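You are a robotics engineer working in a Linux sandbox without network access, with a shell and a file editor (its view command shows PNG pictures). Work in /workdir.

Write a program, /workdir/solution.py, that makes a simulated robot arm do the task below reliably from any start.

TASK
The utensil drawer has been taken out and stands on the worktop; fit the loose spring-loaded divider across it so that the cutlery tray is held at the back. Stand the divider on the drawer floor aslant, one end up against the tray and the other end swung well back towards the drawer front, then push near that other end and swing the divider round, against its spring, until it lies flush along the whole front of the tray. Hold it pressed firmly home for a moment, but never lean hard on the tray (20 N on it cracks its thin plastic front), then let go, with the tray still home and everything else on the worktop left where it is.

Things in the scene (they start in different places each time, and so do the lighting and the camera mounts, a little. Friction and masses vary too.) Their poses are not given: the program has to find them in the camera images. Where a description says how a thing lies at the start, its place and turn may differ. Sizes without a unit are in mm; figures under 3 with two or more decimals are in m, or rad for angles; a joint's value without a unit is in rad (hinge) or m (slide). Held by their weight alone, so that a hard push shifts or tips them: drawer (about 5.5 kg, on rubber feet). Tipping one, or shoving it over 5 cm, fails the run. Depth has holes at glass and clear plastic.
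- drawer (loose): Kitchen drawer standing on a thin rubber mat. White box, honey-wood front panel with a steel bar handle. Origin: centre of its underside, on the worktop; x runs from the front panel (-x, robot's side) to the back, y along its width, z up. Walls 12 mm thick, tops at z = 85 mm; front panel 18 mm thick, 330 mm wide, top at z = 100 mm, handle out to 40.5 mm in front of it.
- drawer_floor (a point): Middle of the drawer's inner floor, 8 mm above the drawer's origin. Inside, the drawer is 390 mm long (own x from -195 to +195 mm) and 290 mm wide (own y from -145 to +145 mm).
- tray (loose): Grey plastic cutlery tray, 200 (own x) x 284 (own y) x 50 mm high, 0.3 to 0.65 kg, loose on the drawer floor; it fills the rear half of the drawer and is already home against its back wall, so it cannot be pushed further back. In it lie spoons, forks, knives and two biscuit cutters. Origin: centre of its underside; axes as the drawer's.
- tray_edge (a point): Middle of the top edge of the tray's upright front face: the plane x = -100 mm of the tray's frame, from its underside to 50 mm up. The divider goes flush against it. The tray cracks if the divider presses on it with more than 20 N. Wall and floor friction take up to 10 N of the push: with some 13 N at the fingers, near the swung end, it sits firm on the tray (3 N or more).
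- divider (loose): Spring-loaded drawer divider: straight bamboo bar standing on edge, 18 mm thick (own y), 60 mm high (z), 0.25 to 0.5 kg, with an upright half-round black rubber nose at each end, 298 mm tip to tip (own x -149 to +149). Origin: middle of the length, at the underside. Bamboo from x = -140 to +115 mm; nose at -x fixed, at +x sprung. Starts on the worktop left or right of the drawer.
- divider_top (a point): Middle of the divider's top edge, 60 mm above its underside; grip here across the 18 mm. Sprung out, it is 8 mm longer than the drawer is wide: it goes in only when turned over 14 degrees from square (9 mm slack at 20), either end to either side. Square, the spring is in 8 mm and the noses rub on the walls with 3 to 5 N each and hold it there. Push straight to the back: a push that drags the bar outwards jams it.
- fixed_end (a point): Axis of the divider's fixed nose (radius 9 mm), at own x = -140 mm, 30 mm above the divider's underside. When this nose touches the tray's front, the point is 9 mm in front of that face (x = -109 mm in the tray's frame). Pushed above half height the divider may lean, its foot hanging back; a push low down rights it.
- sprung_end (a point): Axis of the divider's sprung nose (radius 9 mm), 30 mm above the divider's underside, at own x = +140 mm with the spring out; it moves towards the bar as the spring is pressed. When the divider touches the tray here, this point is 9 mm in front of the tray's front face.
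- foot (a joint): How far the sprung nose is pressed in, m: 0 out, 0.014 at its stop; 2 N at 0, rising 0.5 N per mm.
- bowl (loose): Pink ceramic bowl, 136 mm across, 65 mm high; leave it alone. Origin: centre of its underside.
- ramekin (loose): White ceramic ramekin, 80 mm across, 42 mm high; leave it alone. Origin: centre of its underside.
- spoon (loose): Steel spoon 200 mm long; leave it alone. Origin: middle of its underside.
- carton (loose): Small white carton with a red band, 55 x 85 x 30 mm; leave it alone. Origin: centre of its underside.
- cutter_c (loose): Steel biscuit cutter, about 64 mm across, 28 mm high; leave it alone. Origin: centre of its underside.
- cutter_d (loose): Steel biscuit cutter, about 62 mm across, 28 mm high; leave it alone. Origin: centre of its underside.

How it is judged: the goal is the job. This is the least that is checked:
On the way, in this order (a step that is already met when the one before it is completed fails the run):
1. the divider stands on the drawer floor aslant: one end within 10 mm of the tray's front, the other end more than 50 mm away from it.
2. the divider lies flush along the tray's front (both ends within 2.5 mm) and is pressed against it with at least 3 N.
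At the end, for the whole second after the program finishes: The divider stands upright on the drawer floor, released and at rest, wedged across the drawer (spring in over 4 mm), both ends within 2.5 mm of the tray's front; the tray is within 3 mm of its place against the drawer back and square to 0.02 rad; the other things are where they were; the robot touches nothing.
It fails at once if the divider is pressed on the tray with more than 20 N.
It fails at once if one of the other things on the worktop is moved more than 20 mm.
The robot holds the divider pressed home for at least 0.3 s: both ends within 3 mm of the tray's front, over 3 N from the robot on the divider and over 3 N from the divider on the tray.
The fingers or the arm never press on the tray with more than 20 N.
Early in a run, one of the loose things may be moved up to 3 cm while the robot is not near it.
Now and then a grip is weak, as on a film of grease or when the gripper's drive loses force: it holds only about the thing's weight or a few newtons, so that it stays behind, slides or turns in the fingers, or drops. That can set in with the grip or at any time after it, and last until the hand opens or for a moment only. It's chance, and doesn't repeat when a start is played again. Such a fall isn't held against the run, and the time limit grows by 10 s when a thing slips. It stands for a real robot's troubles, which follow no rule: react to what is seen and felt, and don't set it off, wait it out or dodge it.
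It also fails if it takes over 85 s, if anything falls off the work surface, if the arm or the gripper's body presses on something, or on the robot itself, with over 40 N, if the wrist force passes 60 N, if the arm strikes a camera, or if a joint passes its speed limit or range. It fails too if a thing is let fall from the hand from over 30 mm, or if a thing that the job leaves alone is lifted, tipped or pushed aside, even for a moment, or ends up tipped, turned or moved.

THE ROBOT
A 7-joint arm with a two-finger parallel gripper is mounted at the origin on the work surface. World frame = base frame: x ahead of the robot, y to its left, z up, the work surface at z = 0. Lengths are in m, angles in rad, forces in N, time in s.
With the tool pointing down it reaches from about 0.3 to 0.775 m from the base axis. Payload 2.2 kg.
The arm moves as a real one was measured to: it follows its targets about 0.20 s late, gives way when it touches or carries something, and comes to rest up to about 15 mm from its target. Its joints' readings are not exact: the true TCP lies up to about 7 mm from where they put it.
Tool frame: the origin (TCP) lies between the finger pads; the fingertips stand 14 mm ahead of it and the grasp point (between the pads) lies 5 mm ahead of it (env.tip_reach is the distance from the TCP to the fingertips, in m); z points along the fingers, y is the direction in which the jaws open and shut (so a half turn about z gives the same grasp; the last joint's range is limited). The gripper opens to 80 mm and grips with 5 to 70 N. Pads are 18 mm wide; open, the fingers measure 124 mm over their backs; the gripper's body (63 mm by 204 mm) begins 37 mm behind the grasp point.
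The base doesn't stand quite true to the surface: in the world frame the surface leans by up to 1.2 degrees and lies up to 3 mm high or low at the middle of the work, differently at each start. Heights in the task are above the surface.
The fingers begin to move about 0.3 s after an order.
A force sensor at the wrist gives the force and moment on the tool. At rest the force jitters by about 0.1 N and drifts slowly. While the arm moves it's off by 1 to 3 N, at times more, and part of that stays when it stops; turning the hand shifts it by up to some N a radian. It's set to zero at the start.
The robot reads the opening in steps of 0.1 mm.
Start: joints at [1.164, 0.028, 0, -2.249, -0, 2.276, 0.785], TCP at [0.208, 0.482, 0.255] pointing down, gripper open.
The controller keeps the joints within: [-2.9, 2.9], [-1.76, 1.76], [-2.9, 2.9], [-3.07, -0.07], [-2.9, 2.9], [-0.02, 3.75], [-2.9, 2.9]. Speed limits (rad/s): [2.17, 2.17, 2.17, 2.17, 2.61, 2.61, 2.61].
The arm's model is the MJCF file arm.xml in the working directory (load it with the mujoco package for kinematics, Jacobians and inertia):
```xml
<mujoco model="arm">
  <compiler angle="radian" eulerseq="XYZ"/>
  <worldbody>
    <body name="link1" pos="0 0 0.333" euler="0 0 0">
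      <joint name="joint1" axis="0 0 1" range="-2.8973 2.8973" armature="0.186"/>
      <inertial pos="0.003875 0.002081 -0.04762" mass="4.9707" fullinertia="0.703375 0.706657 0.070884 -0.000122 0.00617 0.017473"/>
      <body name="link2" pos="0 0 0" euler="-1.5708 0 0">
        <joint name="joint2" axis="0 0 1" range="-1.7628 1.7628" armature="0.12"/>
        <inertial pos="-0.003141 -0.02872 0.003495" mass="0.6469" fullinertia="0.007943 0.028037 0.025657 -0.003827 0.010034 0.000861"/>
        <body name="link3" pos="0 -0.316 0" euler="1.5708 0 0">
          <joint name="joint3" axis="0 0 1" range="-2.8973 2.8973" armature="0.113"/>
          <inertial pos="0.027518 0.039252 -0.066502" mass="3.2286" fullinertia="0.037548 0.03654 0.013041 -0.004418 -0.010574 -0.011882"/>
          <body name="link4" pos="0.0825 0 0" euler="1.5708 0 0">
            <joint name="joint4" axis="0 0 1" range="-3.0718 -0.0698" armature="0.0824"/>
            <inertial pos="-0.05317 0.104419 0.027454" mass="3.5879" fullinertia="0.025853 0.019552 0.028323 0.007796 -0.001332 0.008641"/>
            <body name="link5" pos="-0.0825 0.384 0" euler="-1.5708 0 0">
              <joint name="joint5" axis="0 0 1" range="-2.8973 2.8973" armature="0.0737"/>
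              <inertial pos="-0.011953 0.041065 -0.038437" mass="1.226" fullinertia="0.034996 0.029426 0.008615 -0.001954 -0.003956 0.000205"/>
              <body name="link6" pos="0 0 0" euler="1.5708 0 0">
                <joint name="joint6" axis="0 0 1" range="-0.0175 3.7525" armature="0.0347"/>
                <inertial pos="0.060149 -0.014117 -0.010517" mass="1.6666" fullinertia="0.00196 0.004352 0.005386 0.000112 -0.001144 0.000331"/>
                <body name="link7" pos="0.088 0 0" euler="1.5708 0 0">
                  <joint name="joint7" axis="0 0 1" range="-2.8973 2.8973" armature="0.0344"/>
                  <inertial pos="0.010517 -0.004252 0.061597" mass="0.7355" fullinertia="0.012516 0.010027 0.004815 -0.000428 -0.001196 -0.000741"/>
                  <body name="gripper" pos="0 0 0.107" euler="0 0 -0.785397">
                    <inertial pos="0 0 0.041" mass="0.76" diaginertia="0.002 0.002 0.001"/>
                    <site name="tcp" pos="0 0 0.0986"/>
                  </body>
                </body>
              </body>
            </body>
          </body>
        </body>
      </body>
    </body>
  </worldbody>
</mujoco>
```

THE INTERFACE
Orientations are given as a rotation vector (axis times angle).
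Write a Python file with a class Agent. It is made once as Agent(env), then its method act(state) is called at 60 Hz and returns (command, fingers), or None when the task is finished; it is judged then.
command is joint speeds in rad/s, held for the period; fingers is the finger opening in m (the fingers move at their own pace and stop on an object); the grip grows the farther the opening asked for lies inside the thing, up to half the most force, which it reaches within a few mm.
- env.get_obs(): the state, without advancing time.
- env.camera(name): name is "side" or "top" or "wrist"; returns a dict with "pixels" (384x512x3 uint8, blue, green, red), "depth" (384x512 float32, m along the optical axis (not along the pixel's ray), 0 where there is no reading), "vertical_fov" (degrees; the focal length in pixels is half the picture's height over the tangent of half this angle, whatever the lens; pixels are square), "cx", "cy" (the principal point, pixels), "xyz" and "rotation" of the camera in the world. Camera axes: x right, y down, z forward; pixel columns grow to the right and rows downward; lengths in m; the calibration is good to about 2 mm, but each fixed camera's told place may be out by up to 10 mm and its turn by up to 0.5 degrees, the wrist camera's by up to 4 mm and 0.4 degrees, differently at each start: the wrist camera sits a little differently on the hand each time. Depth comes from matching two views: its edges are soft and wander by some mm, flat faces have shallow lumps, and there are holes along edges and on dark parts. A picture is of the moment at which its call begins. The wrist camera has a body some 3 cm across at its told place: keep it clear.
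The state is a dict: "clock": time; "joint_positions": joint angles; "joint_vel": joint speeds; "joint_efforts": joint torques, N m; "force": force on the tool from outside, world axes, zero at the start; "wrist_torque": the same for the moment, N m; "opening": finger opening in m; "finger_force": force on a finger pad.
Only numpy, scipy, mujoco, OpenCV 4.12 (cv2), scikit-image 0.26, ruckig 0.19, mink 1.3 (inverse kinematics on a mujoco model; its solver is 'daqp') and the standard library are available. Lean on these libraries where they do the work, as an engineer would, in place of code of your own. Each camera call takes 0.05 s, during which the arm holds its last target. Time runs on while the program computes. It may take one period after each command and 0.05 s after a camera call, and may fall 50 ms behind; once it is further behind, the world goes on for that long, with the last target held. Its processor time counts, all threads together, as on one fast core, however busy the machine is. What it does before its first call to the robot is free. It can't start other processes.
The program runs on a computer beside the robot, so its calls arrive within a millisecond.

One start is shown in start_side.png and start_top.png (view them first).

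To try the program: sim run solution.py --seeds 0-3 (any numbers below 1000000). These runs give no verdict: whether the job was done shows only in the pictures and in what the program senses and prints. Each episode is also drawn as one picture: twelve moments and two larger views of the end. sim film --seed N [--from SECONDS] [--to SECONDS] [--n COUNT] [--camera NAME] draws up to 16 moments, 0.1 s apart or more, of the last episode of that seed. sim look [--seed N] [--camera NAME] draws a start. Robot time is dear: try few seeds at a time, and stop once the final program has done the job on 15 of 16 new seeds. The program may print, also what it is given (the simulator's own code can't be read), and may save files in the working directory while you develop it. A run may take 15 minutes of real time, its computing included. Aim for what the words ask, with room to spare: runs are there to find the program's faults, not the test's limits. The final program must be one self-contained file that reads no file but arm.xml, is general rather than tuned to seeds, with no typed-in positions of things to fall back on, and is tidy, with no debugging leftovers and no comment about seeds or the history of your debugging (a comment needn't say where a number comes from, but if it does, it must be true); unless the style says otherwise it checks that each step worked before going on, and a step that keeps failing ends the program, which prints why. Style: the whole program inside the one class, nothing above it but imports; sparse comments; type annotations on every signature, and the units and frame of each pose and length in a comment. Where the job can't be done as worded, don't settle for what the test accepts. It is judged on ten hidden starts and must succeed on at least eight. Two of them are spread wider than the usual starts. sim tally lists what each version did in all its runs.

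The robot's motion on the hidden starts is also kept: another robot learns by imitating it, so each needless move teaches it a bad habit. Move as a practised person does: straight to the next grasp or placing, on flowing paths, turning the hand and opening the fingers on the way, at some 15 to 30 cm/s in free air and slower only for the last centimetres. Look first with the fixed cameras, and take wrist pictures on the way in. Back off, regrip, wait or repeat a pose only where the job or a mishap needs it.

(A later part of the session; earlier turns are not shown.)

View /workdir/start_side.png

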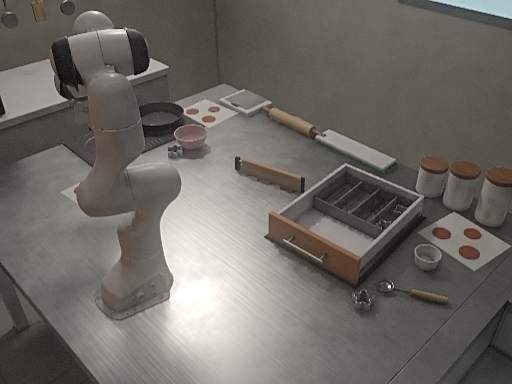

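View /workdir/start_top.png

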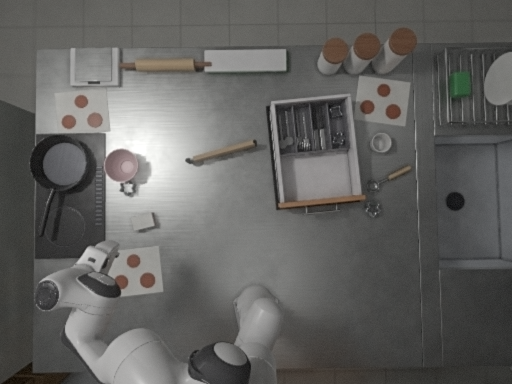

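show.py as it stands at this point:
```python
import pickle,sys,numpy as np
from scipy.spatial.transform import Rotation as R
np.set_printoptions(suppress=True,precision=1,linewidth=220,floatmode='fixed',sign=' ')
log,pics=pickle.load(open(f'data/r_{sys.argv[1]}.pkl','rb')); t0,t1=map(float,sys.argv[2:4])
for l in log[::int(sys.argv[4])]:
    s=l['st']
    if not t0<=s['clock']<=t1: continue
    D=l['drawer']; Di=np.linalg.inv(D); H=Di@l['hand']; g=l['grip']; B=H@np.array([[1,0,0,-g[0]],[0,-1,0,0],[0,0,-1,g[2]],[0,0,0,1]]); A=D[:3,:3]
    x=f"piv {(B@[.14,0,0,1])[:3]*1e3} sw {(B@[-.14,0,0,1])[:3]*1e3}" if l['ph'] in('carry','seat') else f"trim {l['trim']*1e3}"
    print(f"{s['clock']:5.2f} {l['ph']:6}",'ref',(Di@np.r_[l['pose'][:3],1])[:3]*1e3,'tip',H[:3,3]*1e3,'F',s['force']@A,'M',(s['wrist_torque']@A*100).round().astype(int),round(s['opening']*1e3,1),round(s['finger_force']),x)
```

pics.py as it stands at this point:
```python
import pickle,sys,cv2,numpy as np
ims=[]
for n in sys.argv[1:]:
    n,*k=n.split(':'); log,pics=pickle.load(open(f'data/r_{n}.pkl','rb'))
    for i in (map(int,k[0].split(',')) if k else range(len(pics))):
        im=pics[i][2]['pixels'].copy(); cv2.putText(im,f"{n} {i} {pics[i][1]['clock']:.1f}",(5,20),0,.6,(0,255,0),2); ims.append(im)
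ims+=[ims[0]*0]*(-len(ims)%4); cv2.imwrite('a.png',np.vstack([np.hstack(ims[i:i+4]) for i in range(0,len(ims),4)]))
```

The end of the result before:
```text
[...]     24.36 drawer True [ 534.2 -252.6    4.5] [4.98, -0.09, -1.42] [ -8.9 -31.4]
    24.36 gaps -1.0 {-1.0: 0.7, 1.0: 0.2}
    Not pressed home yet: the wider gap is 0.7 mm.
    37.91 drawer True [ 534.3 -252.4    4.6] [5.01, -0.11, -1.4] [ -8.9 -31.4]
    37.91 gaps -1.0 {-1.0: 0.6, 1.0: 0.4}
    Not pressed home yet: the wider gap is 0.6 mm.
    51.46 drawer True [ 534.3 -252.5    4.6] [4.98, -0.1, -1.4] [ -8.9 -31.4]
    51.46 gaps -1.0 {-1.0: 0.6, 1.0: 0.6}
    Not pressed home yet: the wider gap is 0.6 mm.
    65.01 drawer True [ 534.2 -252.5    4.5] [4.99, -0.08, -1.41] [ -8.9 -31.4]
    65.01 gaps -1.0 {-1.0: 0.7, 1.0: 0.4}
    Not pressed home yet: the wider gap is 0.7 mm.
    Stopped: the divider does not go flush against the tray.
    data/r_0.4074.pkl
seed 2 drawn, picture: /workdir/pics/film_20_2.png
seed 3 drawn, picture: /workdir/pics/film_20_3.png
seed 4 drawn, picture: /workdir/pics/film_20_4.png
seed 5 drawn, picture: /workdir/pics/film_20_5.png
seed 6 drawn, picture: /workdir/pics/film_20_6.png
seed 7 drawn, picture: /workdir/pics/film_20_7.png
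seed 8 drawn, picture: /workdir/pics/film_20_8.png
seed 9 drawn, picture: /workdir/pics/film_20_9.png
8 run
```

```bash
cd /workdir; python show.py 0.3790 12.4 17.5 5; echo; python show.py 0.3865 9.6 11.7 6; echo;  python show.py 0.3884 3.0 4.8 5; python pics.py 0.3865:2,3,-2 0.3884:2 0.3604:2,-2 0.4183:2 0.4074:2
```

View /workdir/a.png

```text
12.47 swing_home ref [-100.1  -88.0   29.0] tip [-108.0  -89.0   31.8] F [-0.5 -0.3 -0.2] M [42 32 -1] 0.4 0 trim [ 0.2 -1.7  1.7 -3.7 -4.8  4.4]
12.55 swing_home ref [-96.0 -88.0  29.0] tip [-104.6  -88.5   30.5] F [-0.2 -0.4  0.1] M [44 32 -1] 0.4 0 trim [ 0.2 -1.7  0.9 -3.8 -3.3  4.2]
12.63 swing_home ref [-91.8 -88.0  29.0] tip [-101.0  -88.4   28.9] F [-0.9  0.0  0.9] M [42 49 -8] 0.4 1 trim [ 0.2 -1.7  0.7 -4.4 -2.7  4.2]
12.72 swing_home ref [-87.6 -87.8  29.0] tip [-98.0 -88.7  28.0] F [-2.2  1.3  2.1] M [ 46  62 -11] 0.4 1 trim [ 0.2 -1.7  1.0 -5.0 -2.9  4.6]
12.80 swing_home ref [-83.5 -87.6  29.0] tip [-94.8 -88.6  28.2] F [-1.3 -0.2  0.2] M [44 51 -8] 0.4 0 trim [ 0.2 -1.7  1.4 -5.1 -3.4  5.3]
12.88 swing_home ref [-79.3 -87.6  29.0] tip [-92.3 -89.0  28.3] F [-3.2 -0.3  0.3] M [ 33  95 -26] 0.4 2 trim [ 0.2 -1.7  1.7 -5.2 -4.4  6.1]
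12.97 swing_home ref [-75.1 -87.4  29.0] tip [-90.2 -89.6  28.3] F [-3.3 -0.6  0.2] M [ 30 103 -30] 0.4 2 trim [ 0.2 -1.7  2.1 -5.4 -6.3  7.6]
13.05 swing_home ref [-71.0 -87.4  29.0] tip [-87.7 -90.2  28.4] F [-4.0 -1.3 -0.2] M [ 22 110 -34] 0.4 2 trim [ 0.2 -1.7  2.4 -5.6 -8.4  9.2]
13.13 swing_home ref [-66.8 -87.5  29.0] tip [-85.0 -90.9  28.3] F [-4.5 -1.5  0.5] M [ 18 118 -38] 0.4 2 trim [  0.2  -1.7   2.8  -5.6 -10.3  10.7]
13.22 swing_home ref [-62.6 -87.6  29.0] tip [-82.0 -91.7  28.3] F [-5.3 -1.7  0.1] M [ 15 124 -40] 0.4 2 trim [  0.2  -1.7   3.2  -5.4 -11.7  12.0]
13.30 swing_home ref [-58.5 -87.8  29.0] tip [-78.8 -92.5  28.4] F [-5.6 -2.1 -0.5] M [ 15 128 -41] 0.4 2 trim [  0.2  -1.7   3.6  -5.2 -13.1  13.3]
13.38 swing_home ref [-54.3 -88.0  29.0] tip [-75.6 -93.2  28.4] F [-4.8 -2.2 -0.4] M [ 17 132 -41] 0.4 2 trim [  0.2  -1.7   4.0  -5.2 -14.5  14.4]
13.47 swing_home ref [-50.1 -88.2  29.0] tip [-72.2 -93.9  28.4] F [-4.6 -1.9 -1.1] M [ 17 135 -44] 0.4 2 trim [  0.2  -1.7   4.4  -5.2 -16.1  15.4]
13.55 swing_home ref [-46.0 -88.4  29.0] tip [-68.7 -94.5  28.4] F [-5.7 -2.5 -2.0] M [ 10 139 -46] 0.4 2 trim [  0.2  -1.7   4.8  -5.0 -17.8  16.2]
13.63 swing_home ref [-41.8 -88.7  29.0] tip [-65.1 -95.2  28.4] F [-5.3 -2.4 -1.9] M [ 10 140 -47] 0.4 2 trim [  0.2  -1.7   5.2  -4.5 -19.3  17.0]
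13.72 swing_home ref [-37.6 -88.9  29.0] tip [-61.3 -95.8  28.4] F [-5.8 -2.6 -2.0] M [ 12 141 -47] 0.4 2 trim [  0.2  -1.7   5.6  -3.8 -20.6  17.6]
13.80 swing_home ref [-33.5 -89.3  29.0] tip [-57.5 -96.4  28.5] F [-5.7 -2.8 -1.7] M [ 14 141 -46] 0.4 2 trim [  0.2  -1.7   6.0  -3.0 -22.0  18.1]
13.88 swing_home ref [-29.3 -89.6  29.0] tip [-53.6 -96.9  28.5] F [-5.3 -2.9 -2.5] M [ 13 141 -46] 0.4 2 trim [  0.2  -1.7   6.4  -2.4 -23.3  18.5]
13.97 swing_home ref [-25.1 -89.9  29.0] tip [-49.5 -97.3  28.6] F [-5.2 -2.5 -3.0] M [ 14 140 -46] 0.4 2 trim [  0.2  -1.7   6.8  -2.0 -24.3  18.8]
14.05 swing_home ref [-21.0 -90.1  29.0] tip [-45.2 -97.7  28.7] F [-5.9 -2.3 -2.3] M [  8 137 -46] 0.4 2 trim [  0.2  -1.7   7.2  -1.9 -25.0  19.2]
14.13 swing_home ref [-16.8 -90.4  29.0] tip [-40.6 -97.9  28.8] F [-5.4 -2.6 -2.7] M [  4 133 -45] 0.4 2 trim [  0.2  -1.7   7.5  -2.0 -25.0  19.8]
14.22 swing_home ref [-13.2 -90.8  29.0] tip [-35.8 -97.8  28.9] F [-13.5  -2.6   2.5] M [ -34  321 -120] 0.4 9 trim [  0.2  -1.7   7.7  -2.5 -24.4  20.4]
14.30 swing_home ref [-15.3 -90.7  29.0] tip [-35.8 -98.0  28.6] F [-11.6  -0.0   3.0] M [ 21 246 -81] 0.4 6 trim [  0.2  -1.7   7.7  -2.5 -24.4  20.4]
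14.38 swing_home ref [-16.6 -90.6  29.0] tip [-35.9 -98.0  28.7] F [-10.5  -0.4   2.0] M [ 18 227 -74] 0.4 5 trim [  0.2  -1.7   7.7  -2.5 -24.4  20.4]
14.47 swing_home ref [-16.6 -90.6  29.0] tip [-35.9 -97.9  28.7] F [-9.3 -1.1  1.8] M [  8 204 -69] 0.4 5 trim [  0.2  -1.7   7.7  -2.5 -24.4  20.4]
14.55 swing_home ref [-15.3 -90.7  29.0] tip [-36.0 -97.9  28.7] F [-8.6 -1.7  0.7] M [  7 195 -65] 0.4 4 trim [  0.2  -1.7   7.7  -2.5 -24.4  20.4]
14.63 swing_home ref [-12.8 -90.8  29.0] tip [-36.0 -97.9  28.7] F [-9.2 -1.3  0.7] M [ 12 205 -68] 0.4 5 trim [  0.2  -1.7   7.7  -2.5 -24.4  20.4]
14.72 swing_home ref [-11.4 -90.8  29.0] tip [-35.8 -97.9  28.7] F [-12.0  -0.8   2.0] M [  9 250 -84] 0.4 6 trim [  0.2  -1.7   7.7  -2.5 -24.4  20.4]
14.80 swing_home ref [-13.0 -90.7  29.0] tip [-35.8 -98.0  28.7] F [-13.2   0.3   4.0] M [ 23 269 -87] 0.4 7 trim [  0.2  -1.7   7.7  -2.5 -24.4  20.4]
14.88 swing_home ref [-13.8 -90.5  29.0] tip [-35.8 -97.9  28.7] F [-13.1   0.5   3.7] M [ 23 261 -85] 0.4 6 trim [  0.2  -1.7   7.7  -2.5 -24.4  20.4]
14.97 swing_home ref [-13.4 -90.5  29.0] tip [-35.9 -97.9  28.7] F [-10.0  -1.5   0.9] M [  5 215 -73] 0.4 5 trim [  0.2  -1.7   7.7  -2.5 -24.4  20.4]
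15.05 swing_home ref [-11.8 -90.6  29.0] tip [-35.9 -97.9  28.7] F [-9.9 -1.8  0.9] M [  6 216 -74] 0.4 5 trim [  0.2  -1.7   7.7  -2.5 -24.4  20.4]
15.13 swing_home ref [ -9.7 -90.7  29.0] tip [-35.8 -97.9  28.8] F [-11.4  -0.8   0.7] M [ 19 248 -81] 0.4 6 trim [  0.2  -1.7   7.7  -2.5 -24.4  20.4]
15.22 swing_home ref [-10.8 -90.7  29.0] tip [-35.7 -97.9  28.7] F [-13.9  -0.0   3.4] M [ 19 280 -92] 0.4 7 trim [  0.2  -1.7   7.7  -2.5 -24.4  20.4]
15.30 swing_home ref [-12.5 -90.5  29.0] tip [-35.8 -97.9  28.7] F [-13.4   0.3   3.8] M [ 21 272 -88] 0.4 7 trim [  0.2  -1.7   7.7  -2.5 -24.4  20.4]
15.38 swing_home ref [-13.0 -90.4  29.0] tip [-35.9 -97.9  28.8] F [-10.0  -1.6   1.0] M [  3 222 -76] 0.4 5 trim [  0.2  -1.7   7.7  -2.5 -24.4  20.4]
15.47 swing_home ref [-12.2 -90.5  29.0] tip [-36.0 -97.9  28.8] F [-9.4 -1.6 -0.1] M [  8 211 -71] 0.4 5 trim [  0.2  -1.7   7.7  -2.5 -24.4  20.4]
15.55 swing_home ref [-10.2 -90.7  29.0] tip [-36.0 -97.9  28.9] F [-9.4 -1.7 -0.3] M [  9 213 -71] 0.4 5 trim [  0.2  -1.7   7.7  -2.5 -24.4  20.4]
15.63 swing_home ref [ -8.5 -90.8  29.0] tip [-35.8 -97.9  28.9] F [-11.9  -1.2   0.9] M [ 13 259 -86] 0.4 6 trim [  0.2  -1.7   7.7  -2.5 -24.4  20.4]
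15.72 swing_home ref [-10.3 -90.7  29.0] tip [-35.8 -97.9  28.8] F [-14.0   0.1   3.5] M [ 22 289 -94] 0.4 7 trim [  0.2  -1.7   7.7  -2.5 -24.4  20.4]
15.80 swing_home ref [-11.9 -90.5  29.0] tip [-35.8 -97.9  28.8] F [-13.8   0.3   3.5] M [ 22 281 -91] 0.4 7 trim [  0.2  -1.7   7.7  -2.5 -24.4  20.4]
15.88 swing_home ref [-12.2 -90.5  29.0] tip [-35.9 -97.9  28.8] F [-9.9 -1.7  0.2] M [  8 222 -74] 0.4 5 trim [  0.2  -1.7   7.7  -2.5 -24.4  20.4]
15.97 swing_home ref [-11.3 -90.6  29.0] tip [-36.0 -97.9  28.9] F [-9.6 -1.9 -0.6] M [  9 215 -72] 0.4 5 trim [  0.2  -1.7   7.7  -2.5 -24.4  20.4]
16.05 swing_home ref [ -9.2 -90.8  29.0] tip [-36.0 -97.9  28.9] F [-9.3 -1.9 -0.6] M [ 10 216 -72] 0.4 5 trim [  0.2  -1.7   7.7  -2.5 -24.4  20.4]
16.13 swing_home ref [ -8.0 -90.9  29.0] tip [-35.8 -97.9  28.9] F [-12.7  -0.9   1.5] M [ 14 273 -91] 0.4 6 trim [  0.2  -1.7   7.7  -2.5 -24.4  20.4]
16.22 swing_home ref [-10.4 -90.8  29.0] tip [-35.7 -97.9  28.8] F [-14.5   0.4   4.0] M [ 22 293 -95] 0.4 7 trim [  0.2  -1.7   7.7  -2.5 -24.4  20.4]
16.30 swing_home ref [-12.1 -90.6  29.0] tip [-35.8 -97.9  28.8] F [-12.8  -0.2   3.8] M [ 14 265 -89] 0.4 7 trim [  0.2  -1.7   7.7  -2.5 -24.4  20.4]
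16.38 swing_home ref [-12.6 -90.7  29.0] tip [-36.0 -97.9  28.9] F [-9.1 -2.0 -0.6] M [  7 211 -70] 0.4 5 trim [  0.2  -1.7   7.7  -2.5 -24.4  20.4]
16.47 swing_home ref [-11.9 -90.9  29.0] tip [-36.0 -97.8  29.0] F [-9.0 -2.3 -1.3] M [  5 209 -70] 0.4 4 trim [  0.2  -1.7   7.7  -2.5 -24.4  20.4]
16.55 swing_home ref [ -9.9 -91.2  29.0] tip [-36.0 -97.8  28.9] F [-8.9 -2.5 -1.4] M [  6 211 -71] 0.4 4 trim [  0.2  -1.7   7.7  -2.5 -24.4  20.4]
16.63 swing_home ref [ -8.0 -91.3  29.0] tip [-35.8 -97.9  28.9] F [-12.3  -0.7   1.1] M [ 21 261 -85] 0.4 6 trim [  0.2  -1.7   7.7  -2.5 -24.4  20.4]
16.72 swing_home ref [-10.3 -91.2  29.0] tip [-35.8 -97.9  28.8] F [-14.8   0.5   4.3] M [ 26 298 -97] 0.4 8 trim [  0.2  -1.7   7.7  -2.5 -24.4  20.4]
16.80 swing_home ref [-12.3 -91.0  29.0] tip [-35.8 -97.9  28.7] F [-14.1   0.6   4.0] M [ 23 285 -93] 0.4 7 trim [  0.2  -1.7   7.7  -2.5 -24.4  20.4]
16.88 swing_home ref [-13.1 -91.0  29.0] tip [-36.0 -97.9  28.9] F [-9.4 -1.7 -0.7] M [ 11 211 -71] 0.4 5 trim [  0.2  -1.7   7.7  -2.5 -24.4  20.4]
16.97 swing_home ref [-12.6 -91.2  29.0] tip [-36.0 -97.8  29.0] F [-8.7 -2.5 -1.6] M [  5 206 -70] 0.4 4 trim [  0.2  -1.7   7.7  -2.5 -24.4  20.4]
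17.05 swing_home ref [-10.8 -91.4  29.0] tip [-36.0 -97.8  29.0] F [-8.8 -2.3 -1.6] M [  6 206 -69] 0.4 4 trim [  0.2  -1.7   7.7  -2.5 -24.4  20.4]
17.13 swing_home ref [ -8.2 -91.6  29.0] tip [-35.9 -97.9  29.0] F [-11.3  -1.1  -0.6] M [ 22 248 -80] 0.4 5 trim [  0.2  -1.7   7.7  -2.5 -24.4  20.4]
17.22 swing_home ref [ -9.9 -91.5  29.0] tip [-35.7 -97.9  28.8] F [-14.7   0.5   3.9] M [ 22 297 -97] 0.4 7 trim [  0.2  -1.7   7.7  -2.5 -24.4  20.4]
17.30 swing_home ref [-12.1 -91.3  29.0] tip [-35.8 -97.9  28.8] F [-14.3   0.8   4.3] M [ 27 286 -92] 0.4 7 trim [  0.2  -1.7   7.7  -2.5 -24.4  20.4]
17.38 swing_home ref [-13.1 -91.2  29.0] tip [-35.9 -97.9  28.8] F [-9.8 -1.8 -0.0] M [  9 219 -73] 0.4 5 trim [  0.2  -1.7   7.7  -2.5 -24.4  20.4]
17.47 swing_home ref [-12.9 -91.3  29.0] tip [-36.0 -97.9  29.0] F [-8.8 -2.1 -1.4] M [  6 205 -68] 0.4 4 trim [  0.2  -1.7   7.7  -2.5 -24.4  20.4]

 9.66 seat   ref [-77.8  -0.7  49.1] tip [-82.6   1.0  68.8] F [ 0.7 -0.2 -4.5] M [-4  8  0] 17.9 35 piv [-23.3 128.7  40.8] sw [-141.2 -125.3   41.0]
 9.76 seat   ref [-72.9  -0.7  42.9] tip [-81.4   0.6  57.7] F [-0.9 -0.7 -5.5] M [-6 10 -1] 17.9 35 piv [-23.2 128.7  29.7] sw [-138.9 -126.2   30.0]
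 9.86 seat   ref [-67.1  -0.7  39.8] tip [-77.7  -0.4  49.7] F [-0.2 -0.2 -5.5] M [-9  8  0] 17.9 35 piv [-22.0 128.8  21.8] sw [-132.9 -128.3   21.9]
 9.96 seat   ref [-61.2  -0.7  38.9] tip [-72.2  -1.2  45.1] F [-0.1 -1.1 -4.6] M [-9  5 -1] 17.9 35 piv [-19.8 129.5  17.3] sw [-124.0 -130.4   17.1]
10.06 seat   ref [-56.3  -0.7  38.8] tip [-65.8  -1.0  42.8] F [ 0.2 -0.4 -3.4] M [-11   3   0] 17.9 35 piv [-17.1 131.2  15.3] sw [-113.7 -131.6   14.6]
10.16 seat   ref [-52.9  -0.7  38.8] tip [-60.5  -0.1  41.2] F [-1.0 -0.2 -3.9] M [-10  19  13] 17.9 35 piv [-15.8 133.4  13.8] sw [-104.5 -132.1   13.0]
10.26 seat   ref [-51.1  -0.7  38.8] tip [-57.4   0.4  39.4] F [-0.6 -0.8 -3.8] M [-8 16 10] 17.9 35 piv [-15.9 135.0  11.7] sw [ -98.4 -132.6   11.4]
10.36 seat   ref [-50.6  -0.7  38.8] tip [-55.0  -0.1  38.1] F [-1.3 -0.8 -4.1] M [-10  32  21] 17.9 35 piv [-15.7 135.0  10.2] sw [ -93.9 -133.8   10.3]
10.46 seat   ref [-50.6  -0.7  38.2] tip [-53.1  -0.6  37.8] F [-2.2 -0.8 -4.1] M [-17  47  31] 17.9 35 piv [-15.5 135.0   9.9] sw [ -90.5 -134.8   10.1]
10.56 seat   ref [-50.6  -0.7  36.4] tip [-52.5  -0.8  38.0] F [-2.3 -0.9 -4.3] M [-25  50  30] 17.9 35 piv [-15.5 135.0  10.1] sw [ -89.3 -135.1   10.2]
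10.66 seat   ref [-50.6  -0.7  33.2] tip [-52.6  -0.8  37.6] F [-2.1 -0.3 -3.9] M [-10  45  28] 17.9 35 piv [-15.5 135.0   9.7] sw [ -89.3 -135.1    9.9]
10.76 seat   ref [-50.6  -0.7  29.5] tip [-52.7  -0.9  36.3] F [-2.2  0.4 -3.7] M [  1  44  27] 17.9 35 piv [-15.6 134.9   8.2] sw [ -89.5 -135.2    8.7]
10.86 seat   ref [-50.6  -0.7  27.8] tip [-52.4  -0.8  34.8] F [-5.0 -2.1  4.3] M [-46 104  40] 17.9 35 piv [-15.4 135.0   6.7] sw [ -89.3 -135.1    7.3]
10.96 seat   ref [-50.6  -0.7  27.8] tip [-52.4  -0.8  34.8] F [-4.7 -2.4  3.2] M [-51  97  40] 17.9 35 piv [-15.4 135.0   6.7] sw [ -89.3 -135.1    7.3]
11.06 seat   ref [-50.6  -0.7  27.8] tip [-52.4  -0.8  34.8] F [-4.8 -2.3  3.2] M [-52  97  39] 17.9 35 piv [-15.4 135.0   6.7] sw [ -89.3 -135.1    7.3]
11.16 seat   ref [-50.6  -0.7  27.8] tip [-52.3  -0.8  34.8] F [-0.8 -0.3 -0.4] M [-12  14   2] 18.9 0 piv [-15.2 135.0   6.7] sw [ -89.1 -135.1    7.2]
11.26 seat   ref [-50.6  -0.7  28.5] tip [-50.5  -0.2  35.7] F [ 0.1 -0.1  0.1] M [-5  0  1] 27.1 0 piv [-13.2 135.6   8.1] sw [ -87.2 -134.4    7.6]
11.36 seat   ref [-50.6  -0.7  35.0] tip [-49.5  -0.3  35.3] F [-0.1 -0.5 -0.1] M [-2 -2  0] 36.9 0 piv [-12.0 135.5   8.0] sw [ -86.3 -134.4    7.0]
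11.46 seat   ref [-50.6  -0.7  49.2] tip [-49.4  -0.9  34.9] F [-0.1 -0.0 -0.1] M [-5  2  0] 43.1 0 piv [-11.8 134.8   7.4] sw [ -86.4 -135.1    6.7]
11.56 seat   ref [-50.6  -0.7  66.4] tip [-48.1  -0.6  37.9] F [ 0.4 -0.2 -1.0] M [-5  1 -1] 43.9 0 piv [ -9.7 135.0  11.0] sw [ -85.6 -134.5    9.1]

 3.00 pick   ref [  45.3  512.1   60.3] tip [  24.6  485.6   82.0] F [ 1.1 -1.2  0.5] M [ 1 -4  1] 54.4 0 trim [ 3.0  1.0  3.4  5.9 -7.9 -0.3]
 3.08 pick   ref [  47.4  514.6   51.4] tip [  35.1  498.2   72.0] F [ 0.3  0.9 -0.7] M [ 7 -7  1] 46.6 0 trim [ 3.1  0.9  5.0  5.9 -8.4 -0.3]
 3.17 pick   ref [  47.6  514.8   45.2] tip [  42.1  506.4   63.9] F [ 1.2  0.0  0.1] M [ 4 -5  0] 44.4 0 trim [ 3.0  1.0  5.8  5.4 -8.2 -0.1]
 3.25 pick   ref [  47.7  514.8   41.7] tip [  45.7  510.5   57.9] F [ 0.4  0.4  0.8] M [-1 -3  0] 44.1 0 trim [ 2.9  1.4  5.4  4.4 -8.1  0.1]
 3.33 pick   ref [  47.7  514.8   40.4] tip [  47.2  512.7   53.4] F [-0.0 -0.3  0.9] M [-3  0  0] 44.0 0 trim [ 2.7  1.9  3.8  3.2 -7.7  0.3]
 3.42 pick   ref [  47.7  514.8   40.3] tip [  47.7  514.0   49.0] F [-0.7 -0.3 -0.0] M [-4 -2  0] 44.0 0 trim [ 2.5  2.1  1.8  1.9 -7.2 -0.1]
 3.50 pick   ref [  47.7  514.8   40.3] tip [  47.5  514.7   44.5] F [-0.1 -0.4 -0.5] M [-4 -2  1] 44.0 0 trim [ 2.5  2.2  0.3  0.7 -7.0 -1.0]
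 3.58 pick   ref [  50.3  514.6   40.3] tip [  49.6  514.4   40.3] F [ 0.1 -0.1 -0.4] M [-4  1  2] 44.0 0 trim [ 2.6  2.2  0.0 -0.1 -7.5 -2.2]
 3.72 pick   ref [  50.3  514.6   40.3] tip [  48.8  513.9   37.4] F [ 0.1 -0.4 -0.3] M [-7  2  1] 34.8 0 trim [ 3.2  2.4  1.3 -0.1 -9.6 -3.3]
 3.80 pick   ref [  50.3  514.6   40.3] tip [  49.6  514.3   38.0] F [ 0.3 -0.5 -0.2] M [-6  0  1] 26.7 0 trim [  3.7   2.5   2.4  -0.3 -11.5  -4.5]
 3.88 pick   ref [  50.3  514.6   40.3] tip [  50.8  515.0   39.1] F [-1.2 -0.0 -0.1] M [  2  37   4] 18.4 0 trim [  3.7   2.5   3.0  -0.9 -12.4  -5.7]
 3.97 pick   ref [  50.3  514.6   40.3] tip [  51.1  515.1   39.3] F [ 0.1 -0.2 -2.9] M [-6 -2  1] 17.9 35 trim [  3.4   2.2   3.4  -1.8 -12.7  -6.8]
 4.05 carry  ref [  50.3  514.6   40.8] tip [  51.1  515.1   39.3] F [ 0.1 -0.2 -3.0] M [-6  2  1] 17.9 35 piv [ 130.1  630.1   14.4] sw [-28.0 399.0  10.2]
 4.13 carry  ref [  50.3  514.7   44.3] tip [  51.1  515.1   39.3] F [-0.1  0.0 -3.1] M [-5  1  1] 17.9 35 piv [ 130.2  630.0   14.4] sw [-28.0 399.0  10.2]
 4.22 carry  ref [  50.3  514.8   52.8] tip [  51.2  515.1   39.5] F [ 0.3 -0.3 -3.4] M [-4 -1  1] 17.9 35 piv [ 130.4  629.9   14.6] sw [-28.0 399.1  10.4]
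 4.30 carry  ref [  50.2  515.1   67.0] tip [  51.5  515.2   41.9] F [-0.3 -0.2 -3.8] M [-4 -2  1] 17.9 35 piv [ 130.9  630.1   17.3] sw [-27.6 399.3  12.4]
 4.38 carry  ref [  50.2  515.4   85.7] tip [  51.5  515.4   49.0] F [ 1.1 -0.4 -4.2] M [-4 -2  1] 17.9 35 piv [ 130.9  630.2   24.7] sw [-27.6 399.5  19.3]
 4.47 carry  ref [  50.1  515.8  106.6] tip [  51.0  515.7   62.3] F [-0.4  1.5 -4.5] M [-3  1 -1] 17.9 35 piv [ 130.4  630.4   37.7] sw [-28.3 399.7  32.8]
 4.55 carry  ref [  50.1  516.1  126.5] tip [  50.5  516.2   81.0] F [-1.2 -0.8 -3.6] M [-6  0  2] 17.9 35 piv [ 130.0  630.9   56.1] sw [-28.8 400.3  51.9]
 4.63 carry  ref [  50.0  516.4  142.7] tip [  50.5  516.8  102.4] F [ 1.5  0.7 -3.6] M [-2 -3  1] 17.9 35 piv [ 130.0  631.4   77.4] sw [-29.0 401.0  73.4]
 4.77 carry  ref [  49.9  516.3  153.5] tip [  50.3  517.0  131.8] F [-1.0  0.2 -1.3] M [-3 -3  1] 17.9 35 piv [ 129.7  631.7  107.1] sw [-29.1 401.1 103.1]
```

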